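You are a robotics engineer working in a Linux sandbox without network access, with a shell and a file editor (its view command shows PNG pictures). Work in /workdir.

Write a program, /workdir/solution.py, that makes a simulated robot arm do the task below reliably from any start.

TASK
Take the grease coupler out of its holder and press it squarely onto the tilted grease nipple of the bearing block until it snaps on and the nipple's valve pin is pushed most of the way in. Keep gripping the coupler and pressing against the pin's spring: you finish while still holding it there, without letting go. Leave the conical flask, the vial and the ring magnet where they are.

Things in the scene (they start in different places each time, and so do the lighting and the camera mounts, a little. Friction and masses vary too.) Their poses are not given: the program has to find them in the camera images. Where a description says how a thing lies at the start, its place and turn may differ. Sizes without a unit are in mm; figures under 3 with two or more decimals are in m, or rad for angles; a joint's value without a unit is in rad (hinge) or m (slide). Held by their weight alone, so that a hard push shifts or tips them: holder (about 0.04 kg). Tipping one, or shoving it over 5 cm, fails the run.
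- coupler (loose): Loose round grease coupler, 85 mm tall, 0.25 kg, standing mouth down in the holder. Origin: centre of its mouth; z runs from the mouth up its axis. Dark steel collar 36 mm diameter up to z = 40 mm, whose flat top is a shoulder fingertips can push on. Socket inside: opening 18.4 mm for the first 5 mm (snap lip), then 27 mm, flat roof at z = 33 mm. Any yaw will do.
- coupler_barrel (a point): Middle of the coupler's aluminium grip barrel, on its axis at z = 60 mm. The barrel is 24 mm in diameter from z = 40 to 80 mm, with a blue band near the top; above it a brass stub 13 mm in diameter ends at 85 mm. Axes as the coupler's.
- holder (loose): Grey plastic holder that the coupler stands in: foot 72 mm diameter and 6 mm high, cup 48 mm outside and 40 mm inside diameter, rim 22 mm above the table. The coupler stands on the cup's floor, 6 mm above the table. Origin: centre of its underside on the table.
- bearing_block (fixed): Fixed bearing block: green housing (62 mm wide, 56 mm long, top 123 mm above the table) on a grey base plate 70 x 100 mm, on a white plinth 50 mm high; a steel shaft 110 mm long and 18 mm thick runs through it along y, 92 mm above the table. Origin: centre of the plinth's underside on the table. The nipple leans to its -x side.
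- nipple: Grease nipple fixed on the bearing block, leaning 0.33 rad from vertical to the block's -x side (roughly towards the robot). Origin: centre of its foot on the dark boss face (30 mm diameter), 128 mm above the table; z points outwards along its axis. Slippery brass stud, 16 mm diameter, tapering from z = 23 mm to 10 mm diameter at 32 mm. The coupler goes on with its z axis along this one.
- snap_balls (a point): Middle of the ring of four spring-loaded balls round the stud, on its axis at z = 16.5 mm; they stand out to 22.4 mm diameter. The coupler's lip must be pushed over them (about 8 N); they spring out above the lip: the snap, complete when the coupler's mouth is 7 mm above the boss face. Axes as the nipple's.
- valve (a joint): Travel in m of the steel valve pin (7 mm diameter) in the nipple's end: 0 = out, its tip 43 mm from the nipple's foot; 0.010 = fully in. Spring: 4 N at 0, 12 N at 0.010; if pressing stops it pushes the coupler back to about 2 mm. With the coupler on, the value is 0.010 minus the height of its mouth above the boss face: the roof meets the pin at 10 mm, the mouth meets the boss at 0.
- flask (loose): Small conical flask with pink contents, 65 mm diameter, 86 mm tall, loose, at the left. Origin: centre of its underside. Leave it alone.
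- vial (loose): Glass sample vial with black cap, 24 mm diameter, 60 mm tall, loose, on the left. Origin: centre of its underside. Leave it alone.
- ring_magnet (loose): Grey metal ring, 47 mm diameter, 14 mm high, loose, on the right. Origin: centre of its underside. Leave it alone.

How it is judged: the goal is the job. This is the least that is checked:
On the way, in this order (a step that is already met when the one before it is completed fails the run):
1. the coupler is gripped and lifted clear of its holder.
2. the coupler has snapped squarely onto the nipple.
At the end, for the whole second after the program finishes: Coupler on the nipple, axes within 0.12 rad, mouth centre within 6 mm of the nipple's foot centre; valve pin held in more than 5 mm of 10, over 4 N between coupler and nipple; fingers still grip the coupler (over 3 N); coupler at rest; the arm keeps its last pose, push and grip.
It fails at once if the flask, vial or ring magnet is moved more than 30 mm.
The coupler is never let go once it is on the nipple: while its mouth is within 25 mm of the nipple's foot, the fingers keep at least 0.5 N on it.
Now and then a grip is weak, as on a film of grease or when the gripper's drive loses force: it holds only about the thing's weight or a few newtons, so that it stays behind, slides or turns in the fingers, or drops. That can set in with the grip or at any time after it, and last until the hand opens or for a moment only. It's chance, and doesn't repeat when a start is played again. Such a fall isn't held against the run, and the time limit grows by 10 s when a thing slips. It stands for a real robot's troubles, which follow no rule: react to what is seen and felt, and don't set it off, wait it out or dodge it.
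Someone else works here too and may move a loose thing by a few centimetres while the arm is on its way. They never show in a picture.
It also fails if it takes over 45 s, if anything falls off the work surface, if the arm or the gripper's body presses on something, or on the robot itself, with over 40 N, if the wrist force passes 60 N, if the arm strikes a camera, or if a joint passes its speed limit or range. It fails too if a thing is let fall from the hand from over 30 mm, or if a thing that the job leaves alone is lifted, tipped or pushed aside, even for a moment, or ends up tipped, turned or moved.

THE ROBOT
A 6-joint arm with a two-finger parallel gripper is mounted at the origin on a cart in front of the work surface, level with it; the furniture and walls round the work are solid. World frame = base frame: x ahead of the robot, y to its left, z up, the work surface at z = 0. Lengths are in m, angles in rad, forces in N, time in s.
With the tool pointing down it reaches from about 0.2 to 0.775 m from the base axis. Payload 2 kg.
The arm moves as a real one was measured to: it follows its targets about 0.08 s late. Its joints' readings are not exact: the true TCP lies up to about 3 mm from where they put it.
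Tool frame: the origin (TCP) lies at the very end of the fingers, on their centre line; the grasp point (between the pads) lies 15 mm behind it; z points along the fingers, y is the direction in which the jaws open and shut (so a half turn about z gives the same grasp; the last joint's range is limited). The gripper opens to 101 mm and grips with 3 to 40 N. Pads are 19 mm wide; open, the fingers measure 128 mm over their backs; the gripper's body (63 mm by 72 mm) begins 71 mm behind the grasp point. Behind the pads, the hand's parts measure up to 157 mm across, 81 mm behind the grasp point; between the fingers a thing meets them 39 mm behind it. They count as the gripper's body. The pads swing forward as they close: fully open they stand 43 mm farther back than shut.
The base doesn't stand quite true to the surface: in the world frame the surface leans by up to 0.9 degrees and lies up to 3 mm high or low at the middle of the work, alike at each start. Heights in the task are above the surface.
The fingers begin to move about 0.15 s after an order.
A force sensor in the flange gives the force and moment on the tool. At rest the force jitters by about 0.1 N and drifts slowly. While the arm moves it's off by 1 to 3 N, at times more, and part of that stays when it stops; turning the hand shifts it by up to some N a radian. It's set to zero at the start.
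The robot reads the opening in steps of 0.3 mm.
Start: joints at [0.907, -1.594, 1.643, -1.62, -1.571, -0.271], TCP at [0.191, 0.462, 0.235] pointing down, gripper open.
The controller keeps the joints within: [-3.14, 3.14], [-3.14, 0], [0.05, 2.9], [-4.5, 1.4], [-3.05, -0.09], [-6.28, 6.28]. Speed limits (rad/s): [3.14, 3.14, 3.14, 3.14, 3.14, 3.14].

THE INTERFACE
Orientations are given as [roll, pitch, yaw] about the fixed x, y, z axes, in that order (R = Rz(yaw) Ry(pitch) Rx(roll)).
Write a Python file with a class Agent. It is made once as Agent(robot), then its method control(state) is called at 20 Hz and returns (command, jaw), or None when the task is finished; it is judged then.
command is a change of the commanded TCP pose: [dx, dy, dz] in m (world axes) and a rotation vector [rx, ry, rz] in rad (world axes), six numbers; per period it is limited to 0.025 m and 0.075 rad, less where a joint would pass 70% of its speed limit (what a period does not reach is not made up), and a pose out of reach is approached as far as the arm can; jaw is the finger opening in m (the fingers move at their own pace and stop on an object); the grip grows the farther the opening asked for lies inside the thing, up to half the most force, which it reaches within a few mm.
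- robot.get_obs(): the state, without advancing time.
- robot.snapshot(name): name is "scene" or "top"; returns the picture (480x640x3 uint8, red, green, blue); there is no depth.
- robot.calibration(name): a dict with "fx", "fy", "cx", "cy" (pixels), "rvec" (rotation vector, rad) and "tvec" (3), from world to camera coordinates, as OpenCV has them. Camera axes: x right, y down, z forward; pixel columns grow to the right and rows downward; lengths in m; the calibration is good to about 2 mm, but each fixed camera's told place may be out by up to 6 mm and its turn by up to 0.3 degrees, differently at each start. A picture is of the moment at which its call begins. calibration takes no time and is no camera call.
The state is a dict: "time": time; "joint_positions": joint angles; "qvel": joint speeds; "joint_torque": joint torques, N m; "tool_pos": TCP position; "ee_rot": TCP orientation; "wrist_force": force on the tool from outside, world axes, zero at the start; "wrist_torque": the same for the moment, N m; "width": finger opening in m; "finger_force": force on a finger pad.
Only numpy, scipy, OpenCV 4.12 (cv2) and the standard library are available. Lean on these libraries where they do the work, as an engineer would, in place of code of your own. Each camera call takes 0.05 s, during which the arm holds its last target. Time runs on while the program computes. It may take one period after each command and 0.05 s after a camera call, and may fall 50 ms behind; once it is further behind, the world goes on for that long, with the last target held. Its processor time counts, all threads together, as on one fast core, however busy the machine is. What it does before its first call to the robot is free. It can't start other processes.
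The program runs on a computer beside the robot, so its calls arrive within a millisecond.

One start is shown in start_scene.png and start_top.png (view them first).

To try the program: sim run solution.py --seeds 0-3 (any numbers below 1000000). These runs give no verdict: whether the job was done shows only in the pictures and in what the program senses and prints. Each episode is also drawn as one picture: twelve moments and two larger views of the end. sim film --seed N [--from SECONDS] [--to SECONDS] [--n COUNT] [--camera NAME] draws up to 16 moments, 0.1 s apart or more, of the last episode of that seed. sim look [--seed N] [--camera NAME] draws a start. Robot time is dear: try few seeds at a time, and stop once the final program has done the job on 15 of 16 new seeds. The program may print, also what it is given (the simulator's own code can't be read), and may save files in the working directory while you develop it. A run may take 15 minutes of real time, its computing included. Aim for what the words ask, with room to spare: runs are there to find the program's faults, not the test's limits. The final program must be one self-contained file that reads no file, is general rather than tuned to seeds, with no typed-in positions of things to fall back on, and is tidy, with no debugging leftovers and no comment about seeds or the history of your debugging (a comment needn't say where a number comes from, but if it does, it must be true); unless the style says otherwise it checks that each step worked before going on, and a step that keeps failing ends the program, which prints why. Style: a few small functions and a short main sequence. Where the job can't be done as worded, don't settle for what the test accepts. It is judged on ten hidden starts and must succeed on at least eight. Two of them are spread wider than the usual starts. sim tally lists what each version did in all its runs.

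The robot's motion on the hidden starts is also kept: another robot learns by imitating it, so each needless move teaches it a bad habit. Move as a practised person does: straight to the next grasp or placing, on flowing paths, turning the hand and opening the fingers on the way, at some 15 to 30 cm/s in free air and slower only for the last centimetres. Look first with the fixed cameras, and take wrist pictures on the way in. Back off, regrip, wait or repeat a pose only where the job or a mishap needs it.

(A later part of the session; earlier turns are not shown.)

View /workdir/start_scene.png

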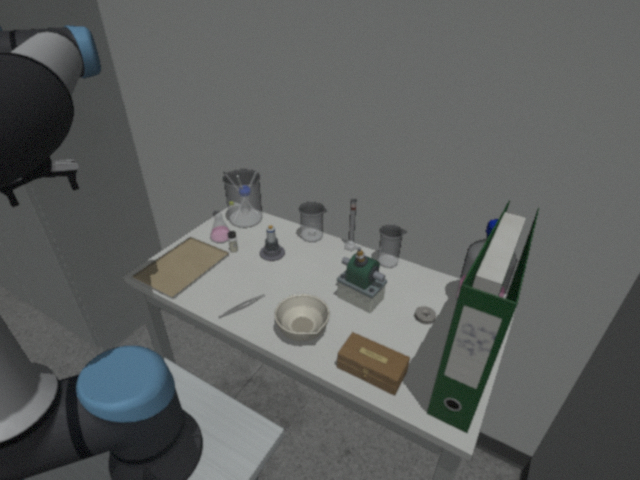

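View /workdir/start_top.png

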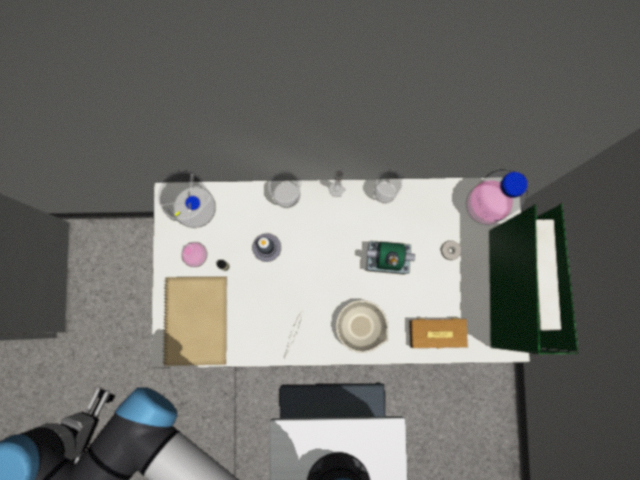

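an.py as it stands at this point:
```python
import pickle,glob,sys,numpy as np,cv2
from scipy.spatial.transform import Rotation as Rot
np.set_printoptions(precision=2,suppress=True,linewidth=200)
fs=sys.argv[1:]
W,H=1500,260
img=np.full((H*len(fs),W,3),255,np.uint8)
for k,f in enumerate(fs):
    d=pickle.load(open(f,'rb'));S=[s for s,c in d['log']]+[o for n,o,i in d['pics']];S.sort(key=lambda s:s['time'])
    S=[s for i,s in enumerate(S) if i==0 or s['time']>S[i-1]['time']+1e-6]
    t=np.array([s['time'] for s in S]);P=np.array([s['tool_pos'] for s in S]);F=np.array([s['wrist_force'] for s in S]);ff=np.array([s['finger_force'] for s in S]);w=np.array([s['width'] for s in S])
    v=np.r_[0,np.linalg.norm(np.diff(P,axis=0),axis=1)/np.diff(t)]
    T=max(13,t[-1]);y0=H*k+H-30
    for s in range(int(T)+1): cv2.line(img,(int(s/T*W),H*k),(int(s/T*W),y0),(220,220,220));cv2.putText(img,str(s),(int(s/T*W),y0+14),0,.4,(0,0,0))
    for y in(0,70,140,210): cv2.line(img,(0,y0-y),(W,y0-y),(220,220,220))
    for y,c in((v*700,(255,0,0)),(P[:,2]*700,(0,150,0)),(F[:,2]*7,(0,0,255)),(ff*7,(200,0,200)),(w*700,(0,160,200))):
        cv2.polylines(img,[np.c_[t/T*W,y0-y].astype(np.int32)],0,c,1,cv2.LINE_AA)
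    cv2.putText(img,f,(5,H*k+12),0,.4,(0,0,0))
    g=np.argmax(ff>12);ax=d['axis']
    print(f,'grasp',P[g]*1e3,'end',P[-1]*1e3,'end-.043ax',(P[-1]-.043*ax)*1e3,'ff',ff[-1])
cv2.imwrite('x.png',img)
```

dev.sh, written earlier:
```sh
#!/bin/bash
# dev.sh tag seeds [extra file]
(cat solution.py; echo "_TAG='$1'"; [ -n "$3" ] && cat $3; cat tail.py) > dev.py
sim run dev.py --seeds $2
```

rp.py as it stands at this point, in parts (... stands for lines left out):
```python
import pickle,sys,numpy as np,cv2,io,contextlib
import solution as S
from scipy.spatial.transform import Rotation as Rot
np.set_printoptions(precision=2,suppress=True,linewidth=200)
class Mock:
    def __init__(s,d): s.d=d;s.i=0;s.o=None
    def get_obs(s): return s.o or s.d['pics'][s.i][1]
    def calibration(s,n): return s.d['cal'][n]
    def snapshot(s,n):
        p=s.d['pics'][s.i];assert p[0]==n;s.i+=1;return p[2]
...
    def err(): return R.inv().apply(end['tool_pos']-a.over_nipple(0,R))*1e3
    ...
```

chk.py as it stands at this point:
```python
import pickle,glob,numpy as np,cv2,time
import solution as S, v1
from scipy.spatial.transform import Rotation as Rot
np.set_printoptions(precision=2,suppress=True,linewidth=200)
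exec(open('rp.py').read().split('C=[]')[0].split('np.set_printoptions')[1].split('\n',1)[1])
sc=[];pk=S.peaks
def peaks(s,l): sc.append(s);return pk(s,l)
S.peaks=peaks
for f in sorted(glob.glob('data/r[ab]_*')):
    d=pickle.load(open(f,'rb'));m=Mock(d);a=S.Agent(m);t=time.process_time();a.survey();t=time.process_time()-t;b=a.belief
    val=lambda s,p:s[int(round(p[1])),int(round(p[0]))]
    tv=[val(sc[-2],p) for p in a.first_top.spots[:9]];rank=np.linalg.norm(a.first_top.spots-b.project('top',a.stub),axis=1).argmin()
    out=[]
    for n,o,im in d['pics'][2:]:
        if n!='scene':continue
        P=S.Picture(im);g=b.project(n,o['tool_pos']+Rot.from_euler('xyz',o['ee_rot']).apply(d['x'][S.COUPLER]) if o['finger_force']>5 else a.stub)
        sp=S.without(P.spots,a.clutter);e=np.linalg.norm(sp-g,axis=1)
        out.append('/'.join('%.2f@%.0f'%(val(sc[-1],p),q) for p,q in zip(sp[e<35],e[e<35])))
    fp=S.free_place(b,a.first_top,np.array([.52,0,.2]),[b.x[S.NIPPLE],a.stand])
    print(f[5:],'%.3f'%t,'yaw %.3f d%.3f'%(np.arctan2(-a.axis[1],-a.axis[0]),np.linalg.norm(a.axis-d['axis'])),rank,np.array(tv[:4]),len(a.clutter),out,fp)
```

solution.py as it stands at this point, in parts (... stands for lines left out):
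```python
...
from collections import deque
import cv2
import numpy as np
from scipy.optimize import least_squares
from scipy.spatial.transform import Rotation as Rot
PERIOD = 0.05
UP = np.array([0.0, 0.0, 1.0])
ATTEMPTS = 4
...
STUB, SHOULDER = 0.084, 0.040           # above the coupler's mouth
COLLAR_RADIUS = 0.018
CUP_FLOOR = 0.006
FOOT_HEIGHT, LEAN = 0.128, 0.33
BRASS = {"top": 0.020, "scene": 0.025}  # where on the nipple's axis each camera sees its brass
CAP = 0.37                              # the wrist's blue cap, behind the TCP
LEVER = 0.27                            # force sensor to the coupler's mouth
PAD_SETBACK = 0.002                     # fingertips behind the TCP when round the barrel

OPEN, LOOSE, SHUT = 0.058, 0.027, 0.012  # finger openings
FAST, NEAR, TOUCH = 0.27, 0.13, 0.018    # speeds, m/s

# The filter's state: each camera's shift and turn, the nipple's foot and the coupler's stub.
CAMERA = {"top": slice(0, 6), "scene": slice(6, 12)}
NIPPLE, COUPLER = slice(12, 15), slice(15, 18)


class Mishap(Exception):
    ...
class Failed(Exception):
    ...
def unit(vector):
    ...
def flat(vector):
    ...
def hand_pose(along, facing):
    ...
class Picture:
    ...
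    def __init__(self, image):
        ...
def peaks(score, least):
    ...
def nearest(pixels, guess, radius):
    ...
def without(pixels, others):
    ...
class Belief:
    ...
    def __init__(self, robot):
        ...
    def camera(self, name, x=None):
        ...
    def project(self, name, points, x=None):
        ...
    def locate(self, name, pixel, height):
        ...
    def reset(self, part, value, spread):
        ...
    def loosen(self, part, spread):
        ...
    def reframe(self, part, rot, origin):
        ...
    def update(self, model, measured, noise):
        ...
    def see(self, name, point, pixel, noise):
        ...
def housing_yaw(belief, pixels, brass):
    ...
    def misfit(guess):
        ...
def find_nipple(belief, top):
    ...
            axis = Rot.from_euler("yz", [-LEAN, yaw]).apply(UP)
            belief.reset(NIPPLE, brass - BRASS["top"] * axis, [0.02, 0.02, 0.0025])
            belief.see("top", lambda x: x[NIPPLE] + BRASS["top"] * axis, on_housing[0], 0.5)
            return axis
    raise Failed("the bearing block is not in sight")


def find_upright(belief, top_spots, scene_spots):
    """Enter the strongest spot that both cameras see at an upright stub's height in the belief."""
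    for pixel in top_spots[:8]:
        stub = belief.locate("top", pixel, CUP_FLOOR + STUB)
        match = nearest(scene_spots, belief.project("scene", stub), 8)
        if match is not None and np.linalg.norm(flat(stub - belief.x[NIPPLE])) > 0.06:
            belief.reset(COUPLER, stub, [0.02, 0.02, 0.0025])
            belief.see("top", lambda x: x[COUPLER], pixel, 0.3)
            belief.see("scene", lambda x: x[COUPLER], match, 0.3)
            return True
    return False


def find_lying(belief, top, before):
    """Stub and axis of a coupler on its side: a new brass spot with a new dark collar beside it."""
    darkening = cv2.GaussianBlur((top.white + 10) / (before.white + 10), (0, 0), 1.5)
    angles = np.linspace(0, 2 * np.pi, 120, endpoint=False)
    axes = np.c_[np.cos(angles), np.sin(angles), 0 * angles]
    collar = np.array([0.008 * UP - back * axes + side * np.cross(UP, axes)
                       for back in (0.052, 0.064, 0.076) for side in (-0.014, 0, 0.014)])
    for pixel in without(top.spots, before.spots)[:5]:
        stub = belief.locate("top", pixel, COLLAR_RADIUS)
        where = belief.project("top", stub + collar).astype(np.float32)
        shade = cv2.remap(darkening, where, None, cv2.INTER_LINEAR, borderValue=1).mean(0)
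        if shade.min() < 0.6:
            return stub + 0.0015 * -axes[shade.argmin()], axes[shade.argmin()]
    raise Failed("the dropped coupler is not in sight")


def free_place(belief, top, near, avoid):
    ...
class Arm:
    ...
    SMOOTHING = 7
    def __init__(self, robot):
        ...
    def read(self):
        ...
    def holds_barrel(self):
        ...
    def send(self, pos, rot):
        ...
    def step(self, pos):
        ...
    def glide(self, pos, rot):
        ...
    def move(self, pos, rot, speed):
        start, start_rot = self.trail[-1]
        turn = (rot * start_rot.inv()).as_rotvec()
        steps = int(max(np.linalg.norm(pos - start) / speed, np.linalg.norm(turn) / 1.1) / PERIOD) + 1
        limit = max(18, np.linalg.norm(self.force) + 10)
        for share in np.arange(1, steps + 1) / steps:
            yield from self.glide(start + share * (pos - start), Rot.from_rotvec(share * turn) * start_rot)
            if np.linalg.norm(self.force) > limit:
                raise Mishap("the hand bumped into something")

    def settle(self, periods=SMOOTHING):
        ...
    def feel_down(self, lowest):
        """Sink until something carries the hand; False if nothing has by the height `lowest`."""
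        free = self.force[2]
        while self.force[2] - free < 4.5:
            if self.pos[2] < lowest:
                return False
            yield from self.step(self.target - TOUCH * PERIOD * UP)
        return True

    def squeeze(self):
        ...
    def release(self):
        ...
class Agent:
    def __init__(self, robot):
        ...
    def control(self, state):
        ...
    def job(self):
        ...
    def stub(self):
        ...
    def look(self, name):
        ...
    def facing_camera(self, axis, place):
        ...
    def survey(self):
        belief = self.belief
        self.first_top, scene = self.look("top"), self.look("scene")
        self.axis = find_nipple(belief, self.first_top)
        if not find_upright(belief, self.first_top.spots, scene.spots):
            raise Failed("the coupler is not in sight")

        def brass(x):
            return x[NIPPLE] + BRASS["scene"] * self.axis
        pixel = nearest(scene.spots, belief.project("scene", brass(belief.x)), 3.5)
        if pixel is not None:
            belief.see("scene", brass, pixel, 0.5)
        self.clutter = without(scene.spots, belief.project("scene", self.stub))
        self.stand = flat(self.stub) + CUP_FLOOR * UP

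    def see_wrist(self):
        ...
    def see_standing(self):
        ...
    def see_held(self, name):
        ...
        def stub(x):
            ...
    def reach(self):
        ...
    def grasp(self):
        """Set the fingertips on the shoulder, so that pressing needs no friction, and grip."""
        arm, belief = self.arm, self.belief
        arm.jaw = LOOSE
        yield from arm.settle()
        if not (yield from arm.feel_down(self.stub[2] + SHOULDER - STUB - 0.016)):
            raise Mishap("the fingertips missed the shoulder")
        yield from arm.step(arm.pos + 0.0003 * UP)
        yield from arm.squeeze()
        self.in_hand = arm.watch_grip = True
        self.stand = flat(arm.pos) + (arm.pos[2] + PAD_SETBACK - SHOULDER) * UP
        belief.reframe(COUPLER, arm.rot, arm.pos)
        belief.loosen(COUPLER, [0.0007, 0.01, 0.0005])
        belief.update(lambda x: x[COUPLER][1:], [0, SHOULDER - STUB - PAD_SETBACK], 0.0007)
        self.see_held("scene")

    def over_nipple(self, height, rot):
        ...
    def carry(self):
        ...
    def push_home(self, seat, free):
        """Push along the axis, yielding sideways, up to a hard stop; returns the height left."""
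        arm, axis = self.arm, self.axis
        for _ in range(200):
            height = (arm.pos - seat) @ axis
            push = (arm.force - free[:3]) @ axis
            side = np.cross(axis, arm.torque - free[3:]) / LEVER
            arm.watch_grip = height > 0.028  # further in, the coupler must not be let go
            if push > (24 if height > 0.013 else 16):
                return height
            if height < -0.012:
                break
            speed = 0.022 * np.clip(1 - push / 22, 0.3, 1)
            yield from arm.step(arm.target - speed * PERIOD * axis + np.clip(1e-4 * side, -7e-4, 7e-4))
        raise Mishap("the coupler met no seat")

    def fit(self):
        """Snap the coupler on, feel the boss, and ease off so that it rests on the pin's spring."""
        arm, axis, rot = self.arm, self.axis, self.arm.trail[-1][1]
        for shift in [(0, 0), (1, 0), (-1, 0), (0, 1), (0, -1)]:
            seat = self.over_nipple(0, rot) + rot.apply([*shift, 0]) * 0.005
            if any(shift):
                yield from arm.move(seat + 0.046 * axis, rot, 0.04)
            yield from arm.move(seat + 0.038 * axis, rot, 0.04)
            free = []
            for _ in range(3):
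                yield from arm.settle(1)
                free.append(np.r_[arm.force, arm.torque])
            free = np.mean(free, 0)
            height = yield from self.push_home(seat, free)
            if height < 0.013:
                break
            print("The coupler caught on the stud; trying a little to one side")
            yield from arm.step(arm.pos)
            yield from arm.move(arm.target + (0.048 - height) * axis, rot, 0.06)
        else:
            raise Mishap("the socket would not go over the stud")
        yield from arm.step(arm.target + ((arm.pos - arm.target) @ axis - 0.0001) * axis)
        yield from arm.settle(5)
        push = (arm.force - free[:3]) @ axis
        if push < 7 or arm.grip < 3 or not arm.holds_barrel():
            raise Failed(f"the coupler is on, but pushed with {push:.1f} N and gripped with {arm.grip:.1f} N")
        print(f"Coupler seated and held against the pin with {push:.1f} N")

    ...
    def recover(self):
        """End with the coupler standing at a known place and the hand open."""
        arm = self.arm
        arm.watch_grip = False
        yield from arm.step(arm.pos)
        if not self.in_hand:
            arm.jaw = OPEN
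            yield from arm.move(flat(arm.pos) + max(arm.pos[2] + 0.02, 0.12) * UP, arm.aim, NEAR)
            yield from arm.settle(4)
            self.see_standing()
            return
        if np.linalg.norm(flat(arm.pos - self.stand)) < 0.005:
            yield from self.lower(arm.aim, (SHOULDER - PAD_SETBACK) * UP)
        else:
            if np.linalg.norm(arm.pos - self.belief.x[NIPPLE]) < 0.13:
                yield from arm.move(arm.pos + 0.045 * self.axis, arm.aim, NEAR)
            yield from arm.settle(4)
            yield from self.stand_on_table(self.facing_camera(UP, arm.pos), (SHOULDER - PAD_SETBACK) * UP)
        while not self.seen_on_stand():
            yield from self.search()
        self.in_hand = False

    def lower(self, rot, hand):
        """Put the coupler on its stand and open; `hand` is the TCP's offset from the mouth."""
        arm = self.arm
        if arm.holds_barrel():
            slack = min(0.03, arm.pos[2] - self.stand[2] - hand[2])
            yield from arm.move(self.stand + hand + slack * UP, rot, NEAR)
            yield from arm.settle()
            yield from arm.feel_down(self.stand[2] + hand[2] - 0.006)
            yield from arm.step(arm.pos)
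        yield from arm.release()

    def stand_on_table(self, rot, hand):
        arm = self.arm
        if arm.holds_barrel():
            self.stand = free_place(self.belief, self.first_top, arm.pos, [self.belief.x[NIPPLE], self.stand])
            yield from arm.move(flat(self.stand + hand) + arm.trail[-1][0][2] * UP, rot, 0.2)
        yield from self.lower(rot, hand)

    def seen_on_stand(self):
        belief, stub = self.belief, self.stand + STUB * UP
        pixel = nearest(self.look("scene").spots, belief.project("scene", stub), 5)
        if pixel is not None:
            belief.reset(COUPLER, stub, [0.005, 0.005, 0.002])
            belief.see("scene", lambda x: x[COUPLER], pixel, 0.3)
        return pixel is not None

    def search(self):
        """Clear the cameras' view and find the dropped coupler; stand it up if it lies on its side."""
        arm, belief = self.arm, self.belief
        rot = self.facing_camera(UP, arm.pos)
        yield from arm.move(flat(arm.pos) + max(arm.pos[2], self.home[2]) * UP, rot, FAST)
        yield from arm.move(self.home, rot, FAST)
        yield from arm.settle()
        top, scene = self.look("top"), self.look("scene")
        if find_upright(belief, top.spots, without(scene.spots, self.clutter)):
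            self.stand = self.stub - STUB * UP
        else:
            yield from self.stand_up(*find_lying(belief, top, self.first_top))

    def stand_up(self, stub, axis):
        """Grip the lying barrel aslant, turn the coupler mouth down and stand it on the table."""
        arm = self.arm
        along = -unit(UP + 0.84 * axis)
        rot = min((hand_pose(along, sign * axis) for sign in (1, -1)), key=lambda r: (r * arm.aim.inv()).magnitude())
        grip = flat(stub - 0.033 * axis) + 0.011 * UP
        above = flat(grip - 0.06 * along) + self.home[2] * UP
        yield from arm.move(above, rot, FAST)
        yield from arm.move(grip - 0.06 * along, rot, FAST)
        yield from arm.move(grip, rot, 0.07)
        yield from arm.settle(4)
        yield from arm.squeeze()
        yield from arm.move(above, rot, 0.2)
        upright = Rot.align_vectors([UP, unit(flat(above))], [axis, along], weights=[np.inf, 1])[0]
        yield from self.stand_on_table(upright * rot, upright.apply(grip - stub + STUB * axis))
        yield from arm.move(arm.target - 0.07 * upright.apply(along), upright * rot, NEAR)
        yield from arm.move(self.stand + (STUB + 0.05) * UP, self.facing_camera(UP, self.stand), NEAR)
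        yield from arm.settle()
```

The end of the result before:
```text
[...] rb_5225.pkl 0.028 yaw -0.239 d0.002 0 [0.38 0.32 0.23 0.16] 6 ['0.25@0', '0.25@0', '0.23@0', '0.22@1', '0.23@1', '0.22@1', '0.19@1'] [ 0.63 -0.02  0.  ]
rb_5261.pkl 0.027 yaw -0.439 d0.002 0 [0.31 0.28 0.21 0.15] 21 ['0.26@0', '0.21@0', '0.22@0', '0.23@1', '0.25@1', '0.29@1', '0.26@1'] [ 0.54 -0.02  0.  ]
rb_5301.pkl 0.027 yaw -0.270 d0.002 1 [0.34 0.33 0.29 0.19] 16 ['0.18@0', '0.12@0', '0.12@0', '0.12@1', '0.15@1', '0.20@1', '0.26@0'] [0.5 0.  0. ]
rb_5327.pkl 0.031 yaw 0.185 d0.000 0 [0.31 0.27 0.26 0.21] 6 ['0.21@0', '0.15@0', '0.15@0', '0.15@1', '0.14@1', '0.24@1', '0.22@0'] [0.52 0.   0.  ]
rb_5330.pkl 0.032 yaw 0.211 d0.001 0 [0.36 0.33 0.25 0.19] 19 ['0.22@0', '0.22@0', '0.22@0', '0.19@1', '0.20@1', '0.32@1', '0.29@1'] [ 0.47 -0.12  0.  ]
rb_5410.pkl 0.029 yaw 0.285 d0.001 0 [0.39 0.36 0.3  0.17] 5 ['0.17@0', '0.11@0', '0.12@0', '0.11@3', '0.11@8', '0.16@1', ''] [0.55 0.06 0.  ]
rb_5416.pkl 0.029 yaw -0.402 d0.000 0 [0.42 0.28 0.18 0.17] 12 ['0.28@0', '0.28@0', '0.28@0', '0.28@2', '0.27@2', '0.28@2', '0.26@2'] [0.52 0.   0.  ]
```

```bash
cd /workdir; cat > chk2.py <<'E'
import pickle,glob,numpy as np,cv2,time
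import solution as S
np.set_printoptions(precision=2,suppress=True,linewidth=200)
exec(open('rp.py').read().split('C=[]')[0].split('np.set_printoptions')[1].split('\n',1)[1])
for f in sorted(glob.glob('data/r[ab]_*')):
    d=pickle.load(open(f,'rb'));m=Mock(d);b=S.Belief(m);T,Sc=S.Picture(d['pics'][0][2]),S.Picture(d['pics'][1][2]);S.find_nipple(b,T);print(f,end=' ')
    for p in T.spots[:8]:
        st=b.locate('top',p,.09);q=S.nearest(Sc.spots,b.project('scene',st),14)
        if q is None or np.linalg.norm((st-b.x[S.NIPPLE])[:2])<.06: continue
        s2=b.locate('scene',q,.09);u,v=b.project('scene',s2-[0,0,.068]).round().astype(int)
        a=np.linspace(0,6.28,16);r=b.project('top',st+np.c_[.016*np.cos(a),.016*np.sin(a),0*a-.05]).round().astype(int)
        u2,v2=q.round().astype(int)
        print(st[:2],'e%.1f col%.2f ring%.2f blue%.2f |'%(np.linalg.norm(q-b.project('scene',st)),Sc.white[v-1:v+2,u-1:u+2].mean()/np.percentile(Sc.white,93),np.median(T.white[r[:,1],r[:,0]])/np.percentile(T.white,93),Sc.blue[v2+2:v2+9,u2-2:u2+3].mean(1).max()),end=' ')
    print()
E
python3 chk2.py
```

```text
data/ra_5053.pkl [0.48 0.06] e4.0 col0.21 ring0.36 blue0.24 | [0.62 0.37] e7.8 col0.79 ring0.68 blue0.01 | [ 0.37 -0.18] e13.7 col0.38 ring0.44 blue-0.49 | 
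data/ra_5199.pkl [0.63 0.36] e7.1 col0.72 ring0.77 blue0.00 | [0.6  0.06] e2.2 col0.15 ring0.40 blue0.18 | [ 0.32 -0.29] e8.5 col0.37 ring0.33 blue-0.49 | [ 0.32 -0.18] e11.7 col0.37 ring0.93 blue-0.49 | [ 0.37 -0.29] e13.5 col0.37 ring0.34 blue-0.49 | 
data/ra_5233.pkl [ 0.49 -0.19] e3.5 col0.17 ring0.34 blue0.23 | [ 0.33 -0.29] e9.6 col0.29 ring0.31 blue-0.29 | [ 0.33 -0.17] e11.9 col0.37 ring0.97 blue-0.50 | [0.63 0.36] e8.5 col0.73 ring0.78 blue0.00 | [ 0.32 -0.23] e4.2 col0.38 ring0.39 blue-0.43 | 
data/ra_5298.pkl [0.57 0.07] e0.3 col0.17 ring0.39 blue0.23 | [0.63 0.36] e6.8 col0.70 ring0.79 blue0.04 | [ 0.32 -0.28] e10.4 col0.43 ring0.43 blue-0.52 | [ 0.32 -0.17] e12.6 col0.18 ring0.91 blue-0.52 | [ 0.37 -0.28] e13.0 col0.43 ring0.42 blue-0.52 | [ 0.37 -0.27] e12.9 col0.43 ring0.41 blue-0.52 | 
data/ra_5407.pkl [ 0.56 -0.2 ] e0.2 col0.32 ring0.32 blue0.15 | [0.63 0.36] e7.3 col0.77 ring0.80 blue0.00 | 
data/ra_5429.pkl [ 0.5  -0.15] e1.9 col0.30 ring0.40 blue0.17 | [0.62 0.36] e6.9 col0.74 ring0.80 blue0.03 | 
data/rb_5140.pkl [0.63 0.36] e7.8 col0.74 ring0.75 blue0.01 | [0.6 0.2] e1.4 col0.17 ring0.41 blue0.19 | [ 0.33 -0.28] e11.9 col0.39 ring0.37 blue-0.46 | [ 0.33 -0.17] e12.3 col0.20 ring0.82 blue-0.49 | 
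data/rb_5165.pkl [0.58 0.15] e1.9 col0.25 ring0.36 blue0.14 | [0.63 0.36] e8.0 col0.65 ring0.62 blue0.01 | [ 0.33 -0.28] e12.3 col0.47 ring0.33 blue-0.23 | 
data/rb_5188.pkl [ 0.55 -0.15] e3.5 col0.29 ring0.47 blue0.16 | [0.63 0.36] e5.3 col0.75 ring0.72 blue0.01 | [ 0.32 -0.29] e12.4 col0.54 ring0.42 blue-0.21 | [ 0.37 -0.29] e12.7 col0.54 ring0.43 blue-0.21 | [ 0.37 -0.18] e12.4 col0.43 ring0.99 blue-0.44 | [ 0.32 -0.18] e13.3 col0.88 ring0.81 blue-0.30 | 
data/rb_5225.pkl [ 0.61 -0.26] e2.7 col0.32 ring0.36 blue0.22 | [0.63 0.36] e5.7 col0.78 ring0.82 blue0.01 | 
data/rb_5261.pkl [ 0.65 -0.23] e3.1 col0.17 ring0.45 blue0.21 | [0.63 0.36] e7.5 col0.69 ring0.76 blue0.03 | [ 0.32 -0.28] e6.1 col0.36 ring0.50 blue-0.53 | [ 0.32 -0.22] e7.8 col0.34 ring0.58 blue-0.43 | 
data/rb_5301.pkl [0.63 0.36] e8.1 col0.68 ring0.74 blue0.00 | [0.62 0.04] e2.0 col0.19 ring0.42 blue0.10 | [ 0.32 -0.28] e8.5 col0.38 ring0.37 blue-0.52 | [ 0.37 -0.28] e12.4 col0.38 ring0.37 blue-0.52 | [ 0.37 -0.26] e13.5 col0.38 ring0.46 blue-0.47 | 
data/rb_5327.pkl [ 0.52 -0.24] e3.7 col0.30 ring0.46 blue0.17 | [0.63 0.36] e6.0 col0.28 ring0.79 blue0.02 | [ 0.37 -0.17] e13.7 col0.45 ring0.99 blue-0.42 | [ 0.37 -0.29] e13.3 col0.34 ring0.40 blue-0.17 | 
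data/rb_5330.pkl [0.5  0.07] e2.8 col0.14 ring0.44 blue0.15 | [0.64 0.36] e7.3 col0.70 ring0.71 blue0.01 | [ 0.33 -0.17] e12.6 col0.36 ring0.68 blue-0.52 | [ 0.33 -0.28] e4.5 col0.37 ring0.35 blue-0.52 | 
data/rb_5410.pkl [0.65 0.21] e0.8 col0.38 ring0.33 blue0.20 | [0.63 0.37] e6.3 col0.80 ring0.80 blue0.01 | 
data/rb_5416.pkl [ 0.46 -0.11] e0.6 col0.21 ring0.31 blue0.29 | [0.62 0.36] e7.9 col0.82 ring0.78 blue0.01 | [ 0.31 -0.29] e9.1 col0.38 ring0.30 blue-0.49 | [ 0.36 -0.29] e12.2 col0.38 ring0.33 blue-0.49 | [ 0.36 -0.18] e13.2 col0.40 ring0.77 blue-0.50 |
```

```bash
cd /workdir; python3 - <<'E'
s=open('solution.py').read()
a=s.index('def find_upright');b=s.index('def find_lying')
s=s[:a]+'''def find_upright(belief, top, scene):
    """Enter the spot that both cameras see at an upright stub's height, above a blue band."""
    candidates = []
    for pixel in top.spots[:10]:
        stub = belief.locate("top", pixel, CUP_FLOOR + STUB)
        guess = belief.project("scene", stub)
        match = nearest(scene.spots, guess, 9)
        if match is not None and np.linalg.norm(flat(stub - belief.x[NIPPLE])) > 0.06:
            band = cv2.getRectSubPix(scene.blue, (5, 7), match + [0, 5]).mean(1).max()
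            candidates.append((band - 0.01 * np.linalg.norm(match - guess), stub, pixel, match))
    score, *best = max(candidates, key=lambda candidate: candidate[0], default=[0])
    if score < 0.02:
        return False
    stub, pixel, match = best
    belief.reset(COUPLER, stub, [0.02, 0.02, 0.0025])
    belief.see("top", lambda x: x[COUPLER], pixel, 0.3)
    belief.see("scene", lambda x: x[COUPLER], match, 0.3)
    return True


'''+s[b:]
s=s.replace('find_upright(belief, self.first_top.spots, scene.spots)','find_upright(belief, self.first_top, scene)').replace('find_upright(belief, top.spots, without(scene.spots, self.clutter))','find_upright(belief, top, scene)')
open('solution.py','w').write(s)
E
python3 chk.py | cut -c1-220
cat > probe.py <<'E'
_ph = Agent.push_home
def _p(self, seat, free):
    h = yield from _ph(self, seat, free)
    print('t %.2f seat err' % self.robot.get_obs()['time'], self.arm.rot.inv().apply(self.arm.pos - seat) * 1e3, 'held', self.stub * 1e3, 'stand', self.stand * 1e3, 'grip %.1f' % self.arm.grip)
    return h
Agent.push_home = _p
E
./dev.sh c 13-16 probe.py; python3 an.py data/rc_*
```

View /workdir/x.png

```text
ra_5053.pkl 0.038 yaw 0.332 d0.003 0 [0.41 0.37 0.32 0.17] 13 ['0.22@0', '0.20@0', '0.18@1', '0.19@1', '0.20@1', '0.31@1', '0.30@1'] [ 0.57 -0.05  0.  ]
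ra_5199.pkl 0.031 yaw 0.061 d0.002 1 [0.37 0.35 0.27 0.17] 11 ['0.19@0', '0.15@1', '0.15@1', '0.14@1', '0.19@0', '0.31@0', '0.31@0'] [ 0.49 -0.02  0.  ]
ra_5233.pkl 0.031 yaw -0.327 d0.003 0 [0.41 0.28 0.18 0.18] 12 ['0.28@0', '0.27@0', '0.24@0', '0.24@1', '0.26@1', '0.28@2', '0.27@2'] [ 0.52 -0.    0.  ]
ra_5298.pkl 0.027 yaw -0.167 d0.007 0 [0.32 0.31 0.3  0.2 ] 18 ['0.22@0', '0.22@0', '0.18@0', '0.16@1', '0.16@0', '0.32@0', '0.32@0'] [ 0.49 -0.03  0.  ]
ra_5407.pkl 0.031 yaw -0.432 d0.001 0 [0.37 0.28 0.24 0.17] 6 ['0.25@0', '0.19@1', '0.17@0', '0.17@1', '0.17@1', '0.23@2', '0.22@1'] [ 0.48 -0.03  0.  ]
ra_5429.pkl 0.030 yaw -0.355 d0.001 0 [0.36 0.23 0.2  0.19] 7 ['0.23@0', '0.15@0', '0.15@0', '0.15@2', '0.16@2', '0.27@2', '0.24@2'] [ 0.46 -0.02  0.  ]
rb_5140.pkl 0.031 yaw -0.199 d0.003 1 [0.34 0.32 0.23 0.15] 12 ['0.17@0', '0.13@0', '0.14@1', '0.13@1', '0.17@1', '0.30@1', '0.29@1'] [0.52 0.   0.  ]
rb_5165.pkl 0.032 yaw -0.205 d0.000 0 [0.39 0.38 0.33 0.19] 7 ['0.16@0', '0.10@1', '0.10@1', '0.10@1', '0.14@1', '0.25@1', '0.23@1'] [ 0.52 -0.    0.  ]
rb_5188.pkl 0.027 yaw -0.144 d0.001 0 [0.29 0.28 0.17 0.15] 8 ['0.22@0', '0.22@0', '0.17@0', '0.17@0', '0.17@0', '0.27@1', '0.24@1'] [ 0.52 -0.01  0.  ]
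rb_5225.pkl 0.028 yaw -0.239 d0.002 0 [0.38 0.32 0.23 0.16] 6 ['0.25@0', '0.25@0', '0.23@0', '0.22@1', '0.23@1', '0.22@1', '0.19@1'] [ 0.63 -0.02  0.  ]
rb_5261.pkl 0.026 yaw -0.439 d0.002 0 [0.31 0.28 0.21 0.15] 21 ['0.26@0', '0.21@0', '0.22@0', '0.23@1', '0.25@1', '0.29@1', '0.26@1'] [ 0.54 -0.02  0.  ]
rb_5301.pkl 0.026 yaw -0.270 d0.002 1 [0.34 0.33 0.29 0.19] 16 ['0.18@0', '0.12@0', '0.12@0', '0.12@1', '0.15@1', '0.20@1', '0.26@0'] [0.5 0.  0. ]
rb_5327.pkl 0.029 yaw 0.185 d0.000 0 [0.31 0.27 0.26 0.21] 6 ['0.21@0', '0.15@0', '0.15@0', '0.15@1', '0.14@1', '0.24@1', '0.22@0'] [0.52 0.   0.  ]
rb_5330.pkl 0.030 yaw 0.211 d0.001 0 [0.36 0.33 0.25 0.19] 19 ['0.22@0', '0.22@0', '0.22@0', '0.19@1', '0.20@1', '0.32@1', '0.29@1'] [ 0.47 -0.12  0.  ]
rb_5410.pkl 0.029 yaw 0.285 d0.001 0 [0.39 0.36 0.3  0.17] 5 ['0.17@0', '0.11@0', '0.12@0', '0.11@3', '0.11@8', '0.16@1', ''] [0.55 0.06 0.  ]
rb_5416.pkl 0.031 yaw -0.402 d0.000 0 [0.42 0.28 0.18 0.17] 12 ['0.28@0', '0.28@0', '0.28@0', '0.28@2', '0.27@2', '0.28@2', '0.26@2'] [0.52 0.   0.  ]
seed 13: ran (11.2 s)
  peaks (forces smoothed over 0.04 s; joint_speed as a share of its limit): {'wrist_N': 16.8, 'joint_speed': 0.18}
  printed:
    t 9.50 seat err [-1.31  0.01 -4.5 ] held [ -0.29   0.15 -45.74] stand [602.27 201.35   5.48] grip 22.6
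    Coupler seated and held against the pin with 11.1 N
    data/rc_5140.pkl
seed 14: ran (11.25 s)
  peaks (forces smoothed over 0.04 s; joint_speed as a share of its limit): {'wrist_N': 22.96, 'joint_speed': 0.22}
  printed:
    t 9.55 seat err [ 0.22 -0.01 -2.1 ] held [  1.69   0.32 -45.23] stand [648.69 205.64   5.45] grip 23.5
    Coupler seated and held against the pin with 11.1 N
    data/rc_5410.pkl
seed 15: ran (12.45 s)
  peaks (forces smoothed over 0.04 s; joint_speed as a share of its limit): {'wrist_N': 23.92, 'joint_speed': 0.22}
  printed:
    t 10.75 seat err [ 0.14  0.82 -0.47] held [ -0.56   1.32 -45.72] stand [ 645.28 -235.11   11.14] grip 24.0
    Coupler seated and held against the pin with 11.3 N
    data/rc_5261.pkl
seed 16: ran (11.1 s)
  peaks (forces smoothed over 0.04 s; joint_speed as a share of its limit): {'wrist_N': 20.67, 'joint_speed': 0.19}
  printed:
    t 9.40 seat err [ 1.23  0.21 -2.37] held [  1.72  -0.43 -44.38] stand [473.29 164.15   5.74] grip 24.5
    Coupler seated and held against the pin with 12.1 N
    data/rc_5180.pkl
seed 13 drawn, picture: /workdir/pics/film_28_13.png
seed 14 drawn, picture: /workdir/pics/film_28_14.png
seed 15 drawn, picture: /workdir/pics/film_28_15.png
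seed 16 drawn, picture: /workdir/pics/film_28_16.png
4 run
data/rc_5140.pkl grasp [602.27 201.35  43.48] end [ 538.14 -205.8   169.46] end-.043ax [ 551.8  -208.55  128.78] ff 21.18542809796054
data/rc_5180.pkl grasp [473.29 164.15  43.74] end [ 581.53 -214.58  169.29] end-.043ax [ 595.38 -216.1   128.61] ff 21.62315163470339
data/rc_5261.pkl grasp [ 645.28 -235.11   49.14] end [455.42  93.06 164.94] end-.043ax [468.03  87.14 124.26] ff 20.80469235243072
data/rc_5410.pkl grasp [648.69 205.64  43.45] end [474.51 -69.5  166.85] end-.043ax [487.88 -65.59 126.17] ff 20.577116096683312
```

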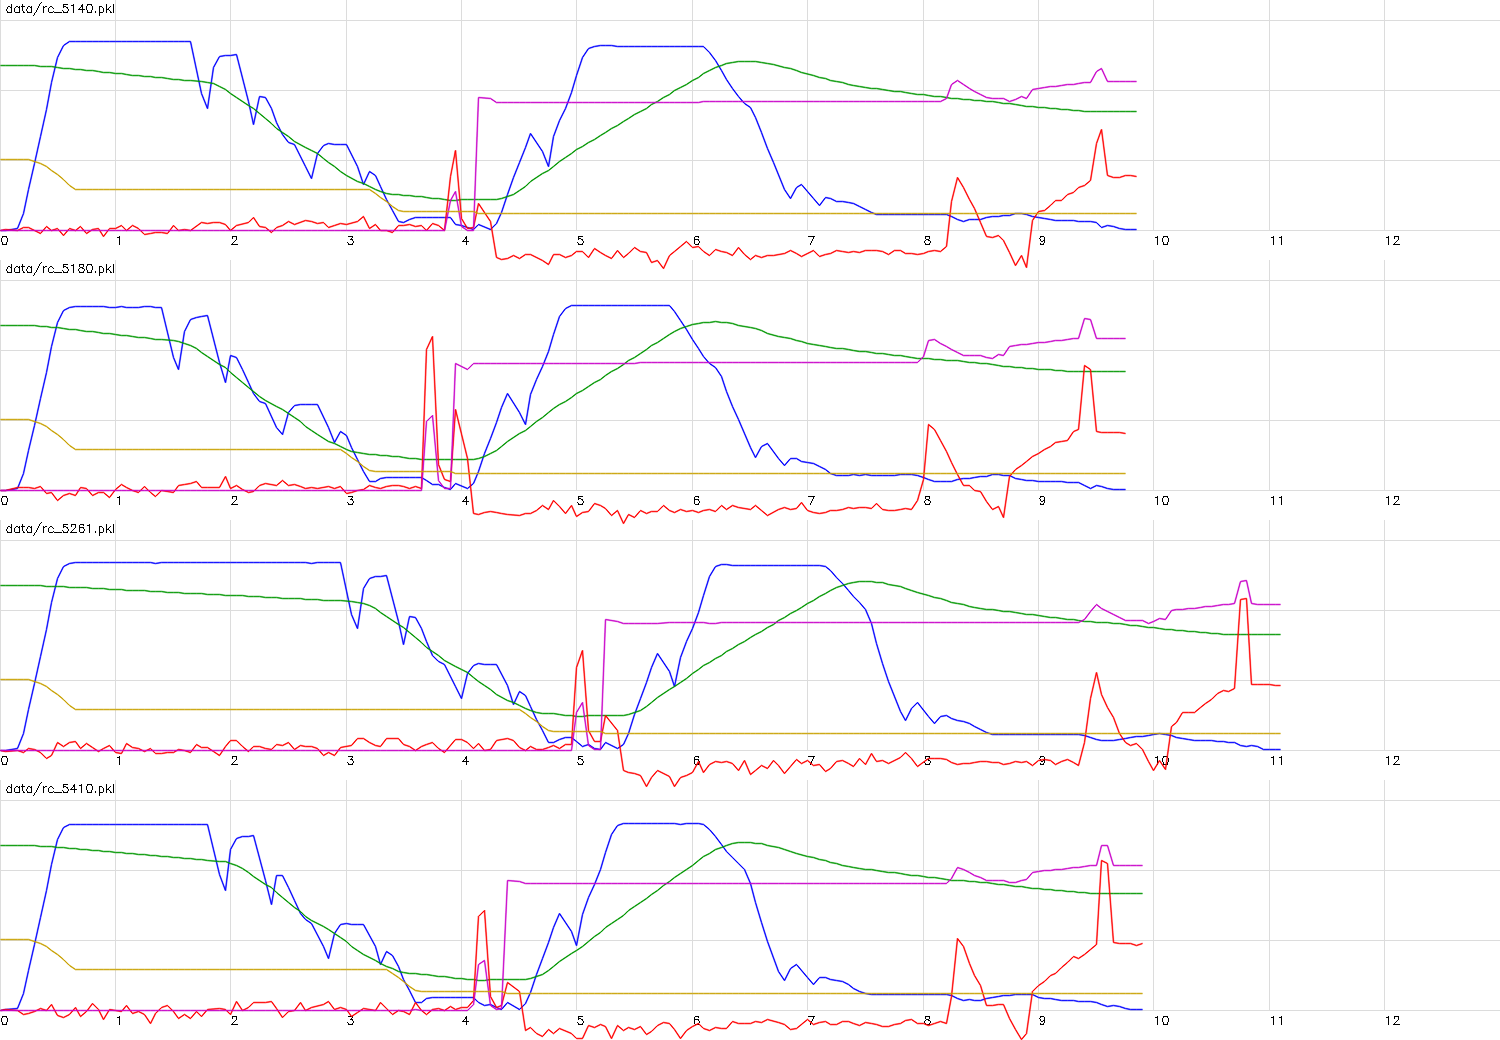

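```bash
cd /workdir; python3 - <<'E'
s=open('solution.py').read()
def rep(a,b):
    global s
    assert s.count(a)>=1,a
    s=s.replace(a,b)
rep("PAD_SETBACK = 0.002                     # fingertips behind the TCP when round the barrel\n","")
rep("(SHOULDER - PAD_SETBACK) * UP","SHOULDER * UP")
rep("flat(arm.pos) + (arm.pos[2] + PAD_SETBACK - SHOULDER) * UP","arm.pos - SHOULDER * UP")
rep("SHOULDER - STUB - PAD_SETBACK","SHOULDER - STUB")
rep("0.27, 0.13, 0.018 ","0.27, 0.13, 0.016 ")
rep('''                raise Mishap("the hand bumped''','''                yield from self.step(self.pos)
                raise Mishap("the hand bumped''')
rep('''        """Sink until something carries the hand; False if nothing has by the height `lowest`."""
        free = self.force[2]
        while self.force[2] - free < 4.5:
            if self.pos[2] < lowest:
                return False
            yield from self.step(self.target - TOUCH * PERIOD * UP)
        return True
''','''        """Arrive, then sink until something carries the hand; False if nothing has by `lowest`."""
        free = self.force[2]
        for _ in range(self.SMOOTHING - 1):
            if self.force[2] - free < 8:
                yield from self.settle(1)
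        while self.force[2] - free < 6:
            if self.pos[2] < lowest:
                return False
            yield from self.step(self.target - TOUCH * PERIOD * UP)
        yield from self.step(self.pos + 0.0003 * UP)
        return True
''')
rep('''        arm.jaw = LOOSE
        yield from arm.settle()
''','''        arm.jaw = LOOSE
''')
rep('''        yield from arm.step(arm.pos + 0.0003 * UP)
        yield from arm.squeeze()''','''        yield from arm.squeeze()''')
rep('''            yield from arm.settle()
            yield from arm.feel_down(self.stand[2] + hand[2] - 0.006)
            yield from arm.step(arm.pos)
''','''            yield from arm.feel_down(self.stand[2] + hand[2] - 0.006)
''')
rep('''            arm.watch_grip = height > 0.028  # further in, the coupler must not be let go
''','')
rep("            if height < -0.012:\n","            if height < -0.012 or not arm.holds_barrel():\n")
rep('''        for shift in [(0, 0)''','''        arm.watch_grip = False  # from here the stud carries the coupler, and the shoulder the push
        for shift in [(0, 0)''')
rep("            if height < 0.013:\n","            if height < 0.013 or self.seen_seated():\n")
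rep('''    # Steps
''','''    def seen_seated(self):
        seated = self.belief.project("scene", self.belief.x[NIPPLE] + STUB * self.axis)
        return nearest(self.look("scene").spots, seated, 2.5) is not None

    def seen_on_stand(self):
        belief, stub = self.belief, self.stand + STUB * UP
        pixel = nearest(self.look("scene").spots, belief.project("scene", stub), 5)
        if pixel is not None:
            belief.reset(COUPLER, stub, [0.005, 0.005, 0.002])
            belief.see("scene", lambda x: x[COUPLER], pixel, 0.3)
        return pixel is not None

    # Steps
''')
a=s.rindex("    def seen_on_stand");b=s.index("    def search")
s=s[:a]+s[b:]
rep('''        yield from arm.step(arm.pos)
        if not self.in_hand:''','''        yield from arm.step(arm.target)
        if not self.in_hand:''')
rep('''        while not self.seen_on_stand():
            yield from self.search()
''','''        if not self.seen_on_stand():
            yield from self.search()
            if not self.seen_on_stand():
                raise Mishap("the coupler is not standing")
''')
rep("arm.trail[-1][0][2] * UP, rot, 0.2)","max(arm.trail[-1][0][2], 0.14) * UP, rot, 0.2)")
open('solution.py','w').write(s)
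E
cat > inj_head.py <<'E'
_B0 = Agent
class Agent(_B0):
    t0 = None; done = False
    def control(s, st):
        c = super().control(st)
        if c is None: return c
        cmd, jaw = c
        return cmd, s.fault(st, jaw)
E
mk(){ cat probe.py inj_head.py > $1; cat >> $1; }
# weak grip (3 N) from the start of the lift until the hand opens
mk i_lift.py <<'E'
    def fault(s, st, jaw):
        if s.in_hand and not s.done:
            if jaw > .03: s.done = True
            else: return .0238
        return jaw
E
mk i_weak.py <<'E'
    def fault(s, st, jaw):
        if s.in_hand and not s.done and (s.t0 or st['tool_pos'][2] > .13):
            s.t0 = 1
            if jaw > .03: s.done = True
            else: return .0232
        return jaw
E
mk i_drop.py <<'E'
    def fault(s, st, jaw):
        if s.in_hand and s.t0 is None and st['tool_pos'][2] > .09: s.t0 = st['time']
        if s.t0 and st['time'] < s.t0 + .2: return .027
        return jaw
E
# belief knocked 3 cm off on the way in, and nipple 6.5 mm off at the end
mk i_off.py <<'E'
    def fault(s, st, jaw):
        if not s.done and st['tool_pos'][2] < .17:
            s.done = True; s.belief.x[15:17] += [-.015, .027]
        if s.t0 is None and s.in_hand and st['tool_pos'][2] > .23:
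            s.t0 = 1; s.belief.x[12:15] += s.arm.rot.apply([.0065, 0, 0])
        return jaw
E
./dev.sh lift 17 i_lift.py; ./dev.sh weak 18 i_weak.py; ./dev.sh off 19 i_off.py; ./dev.sh drop 20 i_drop.py; python3 an.py data/rlift* data/rweak* data/roff* data/rdrop*
```

View /workdir/x.png

```text
seed 17: ran (1.5 s)
  peaks (forces smoothed over 0.04 s; joint_speed as a share of its limit): {'wrist_N': 0.02, 'joint_speed': 0.0}
  printed:
    Stopped: the bearing block is not in sight
    data/rlift_5082.pkl
1 run
seed 18: ran (10.75 s)
  peaks (forces smoothed over 0.04 s; joint_speed as a share of its limit): {'wrist_N': 18.22, 'joint_speed': 0.2}
  printed:
    t 9.05 seat err [-1.85  0.03 -1.78] held [ -0.53   0.17 -43.83] stand [579.37 108.65   4.48] grip 12.8
    Coupler seated and held against the pin with 11.2 N
    data/rweak_5292.pkl
seed 18 drawn, picture: /workdir/pics/film_30_18.png
1 run
seed 19: ran (13.85 s)
  peaks (forces smoothed over 0.04 s; joint_speed as a share of its limit): {'wrist_N': 32.38, 'joint_speed': 0.17}
  printed:
    t 7.90 seat err [  0.5    0.33 -37.05] held [  1.75  -0.1  -44.28] stand [601.66 163.93   3.88] grip 27.7
    The coupler caught on the stud; trying a little to one side
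    t 9.00 seat err [  0.42   0.69 -37.16] held [  1.75  -0.1  -44.28] stand [601.66 163.93   3.88] grip 30.1
    The coupler caught on the stud; trying a little to one side
    t 12.15 seat err [-3.78  0.17 -5.36] held [  1.75  -0.1  -44.28] stand [601.66 163.93   3.88] grip 25.5
    Coupler seated and held against the pin with 11.1 N
    data/roff_5338.pkl
seed 19 drawn, picture: /workdir/pics/film_31_19.png
1 run
seed 20: ran (9.9 s)
  peaks (forces smoothed over 0.04 s; joint_speed as a share of its limit): {'wrist_N': 21.42, 'joint_speed': 0.27}
  printed:
    Mishap: the grip gave way
    Stopped: the dropped coupler is not in sight
    data/rdrop_5240.pkl
seed 20 drawn, picture: /workdir/pics/film_32_20.png
1 run
Traceback (most recent call last):
  File "/workdir/an.py", line 19, in <module>
    print(f,'grasp',P[g]*1e3,'end',P[-1]*1e3,'end-.043ax',(P[-1]-.043*ax)*1e3,'ff',ff[-1])
                                                                 ~~~~^~~
TypeError: unsupported operand type(s) for *: 'float' and 'NoneType'
```

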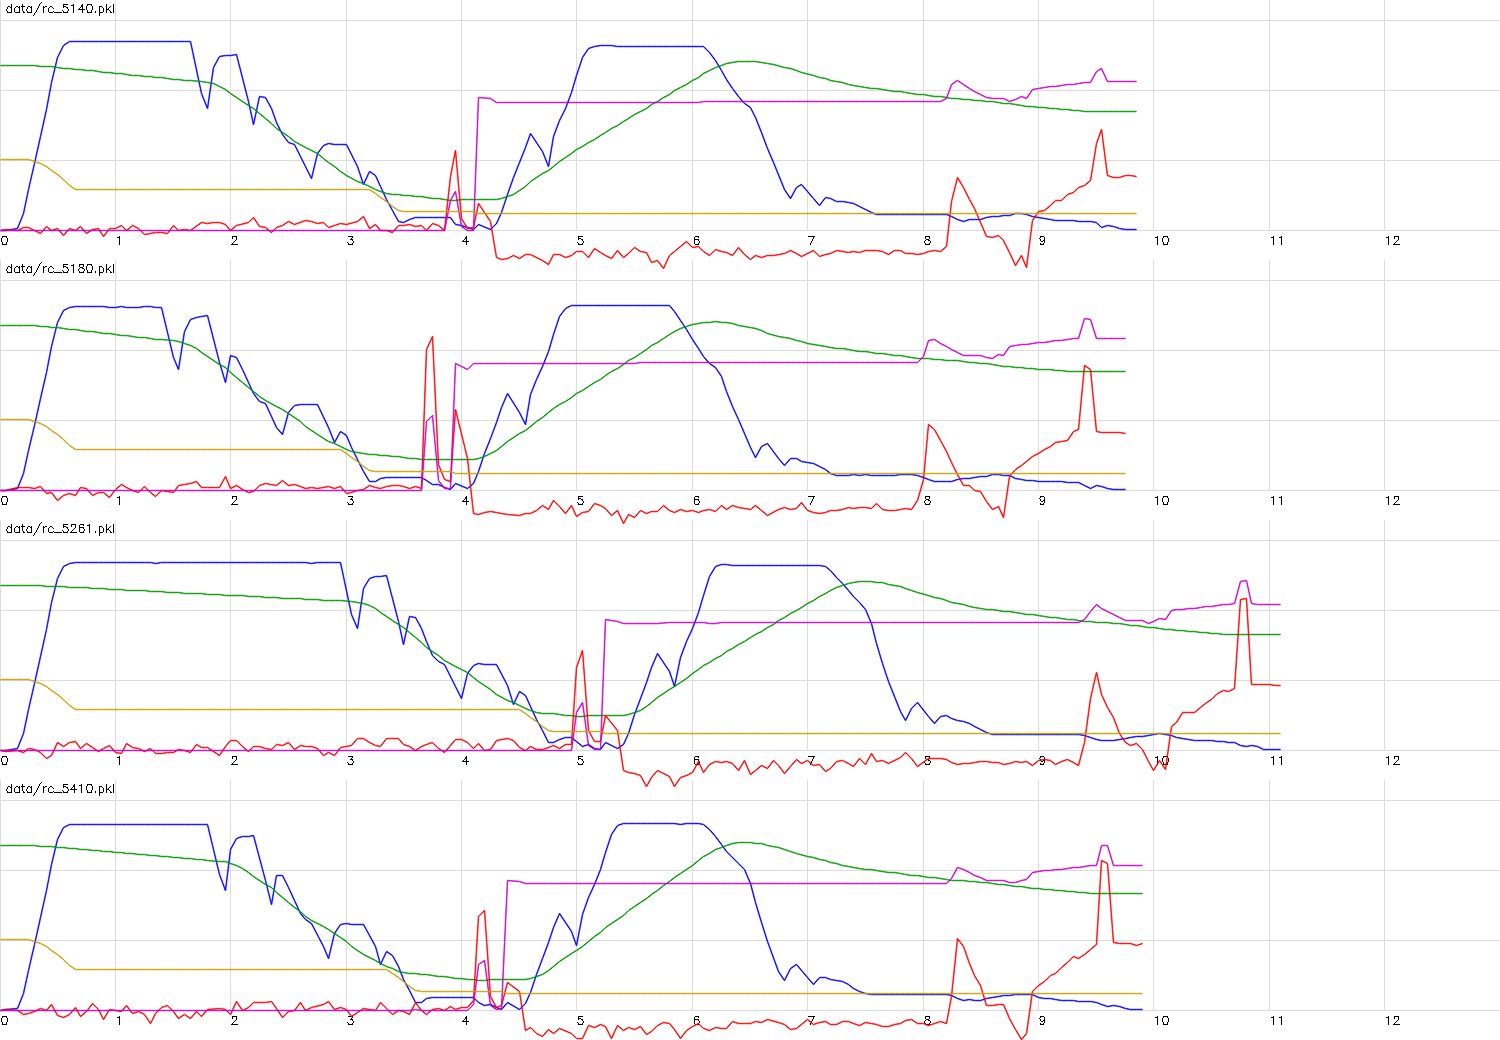

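```bash
cd /workdir; cat > sh.py <<'E'
import pickle,sys,cv2,numpy as np,solution as S
np.set_printoptions(precision=2,suppress=True,linewidth=200)
def two(im):
    P=S.Picture(im);o=cv2.resize(im[130:400,120:600],None,fx=2,fy=2,interpolation=cv2.INTER_CUBIC)
    for p in P.spots: cv2.circle(o,(int((p[0]-119.5)*2),int((p[1]-129.5)*2)),8,(255,0,0),1)
    return o,P
d=pickle.load(open('data/rlift_5082.pkl','rb'));a,P=two(d['pics'][0][2])
b=cv2.resize(np.dstack([np.clip(P.green*600,0,255),(P.green>.15)*255,P.green*0]).astype(np.uint8)[130:400,120:600],None,fx=2,fy=2,interpolation=0)
print(cv2.connectedComponentsWithStats((P.green>.15).astype(np.uint8))[2][:12])
d=pickle.load(open('data/rdrop_5240.pkl','rb'))
cv2.imwrite('x.png',np.vstack([np.hstack([a,b]),np.hstack([two(d['pics'][-4][2])[0],two(d['pics'][-3][2])[0]])])[...,::-1])
E
python3 sh.py
```

View /workdir/x.png

```text
[[     0      0    640    480 299031]
 [   499    187     91    154   7857]
 [   514    213      1      1      1]
 [   504    214      2      2      2]
 [   509    219      1      1      1]
 [   511    218      1      1      1]
 [   504    220      1      1      1]
 [   503    225      2      3      4]
 [   271    230     25     24    276]
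 [   498    239      4      3      5]
 [   500    246      2      4      6]
 [   499    251      2      2      4]]
```

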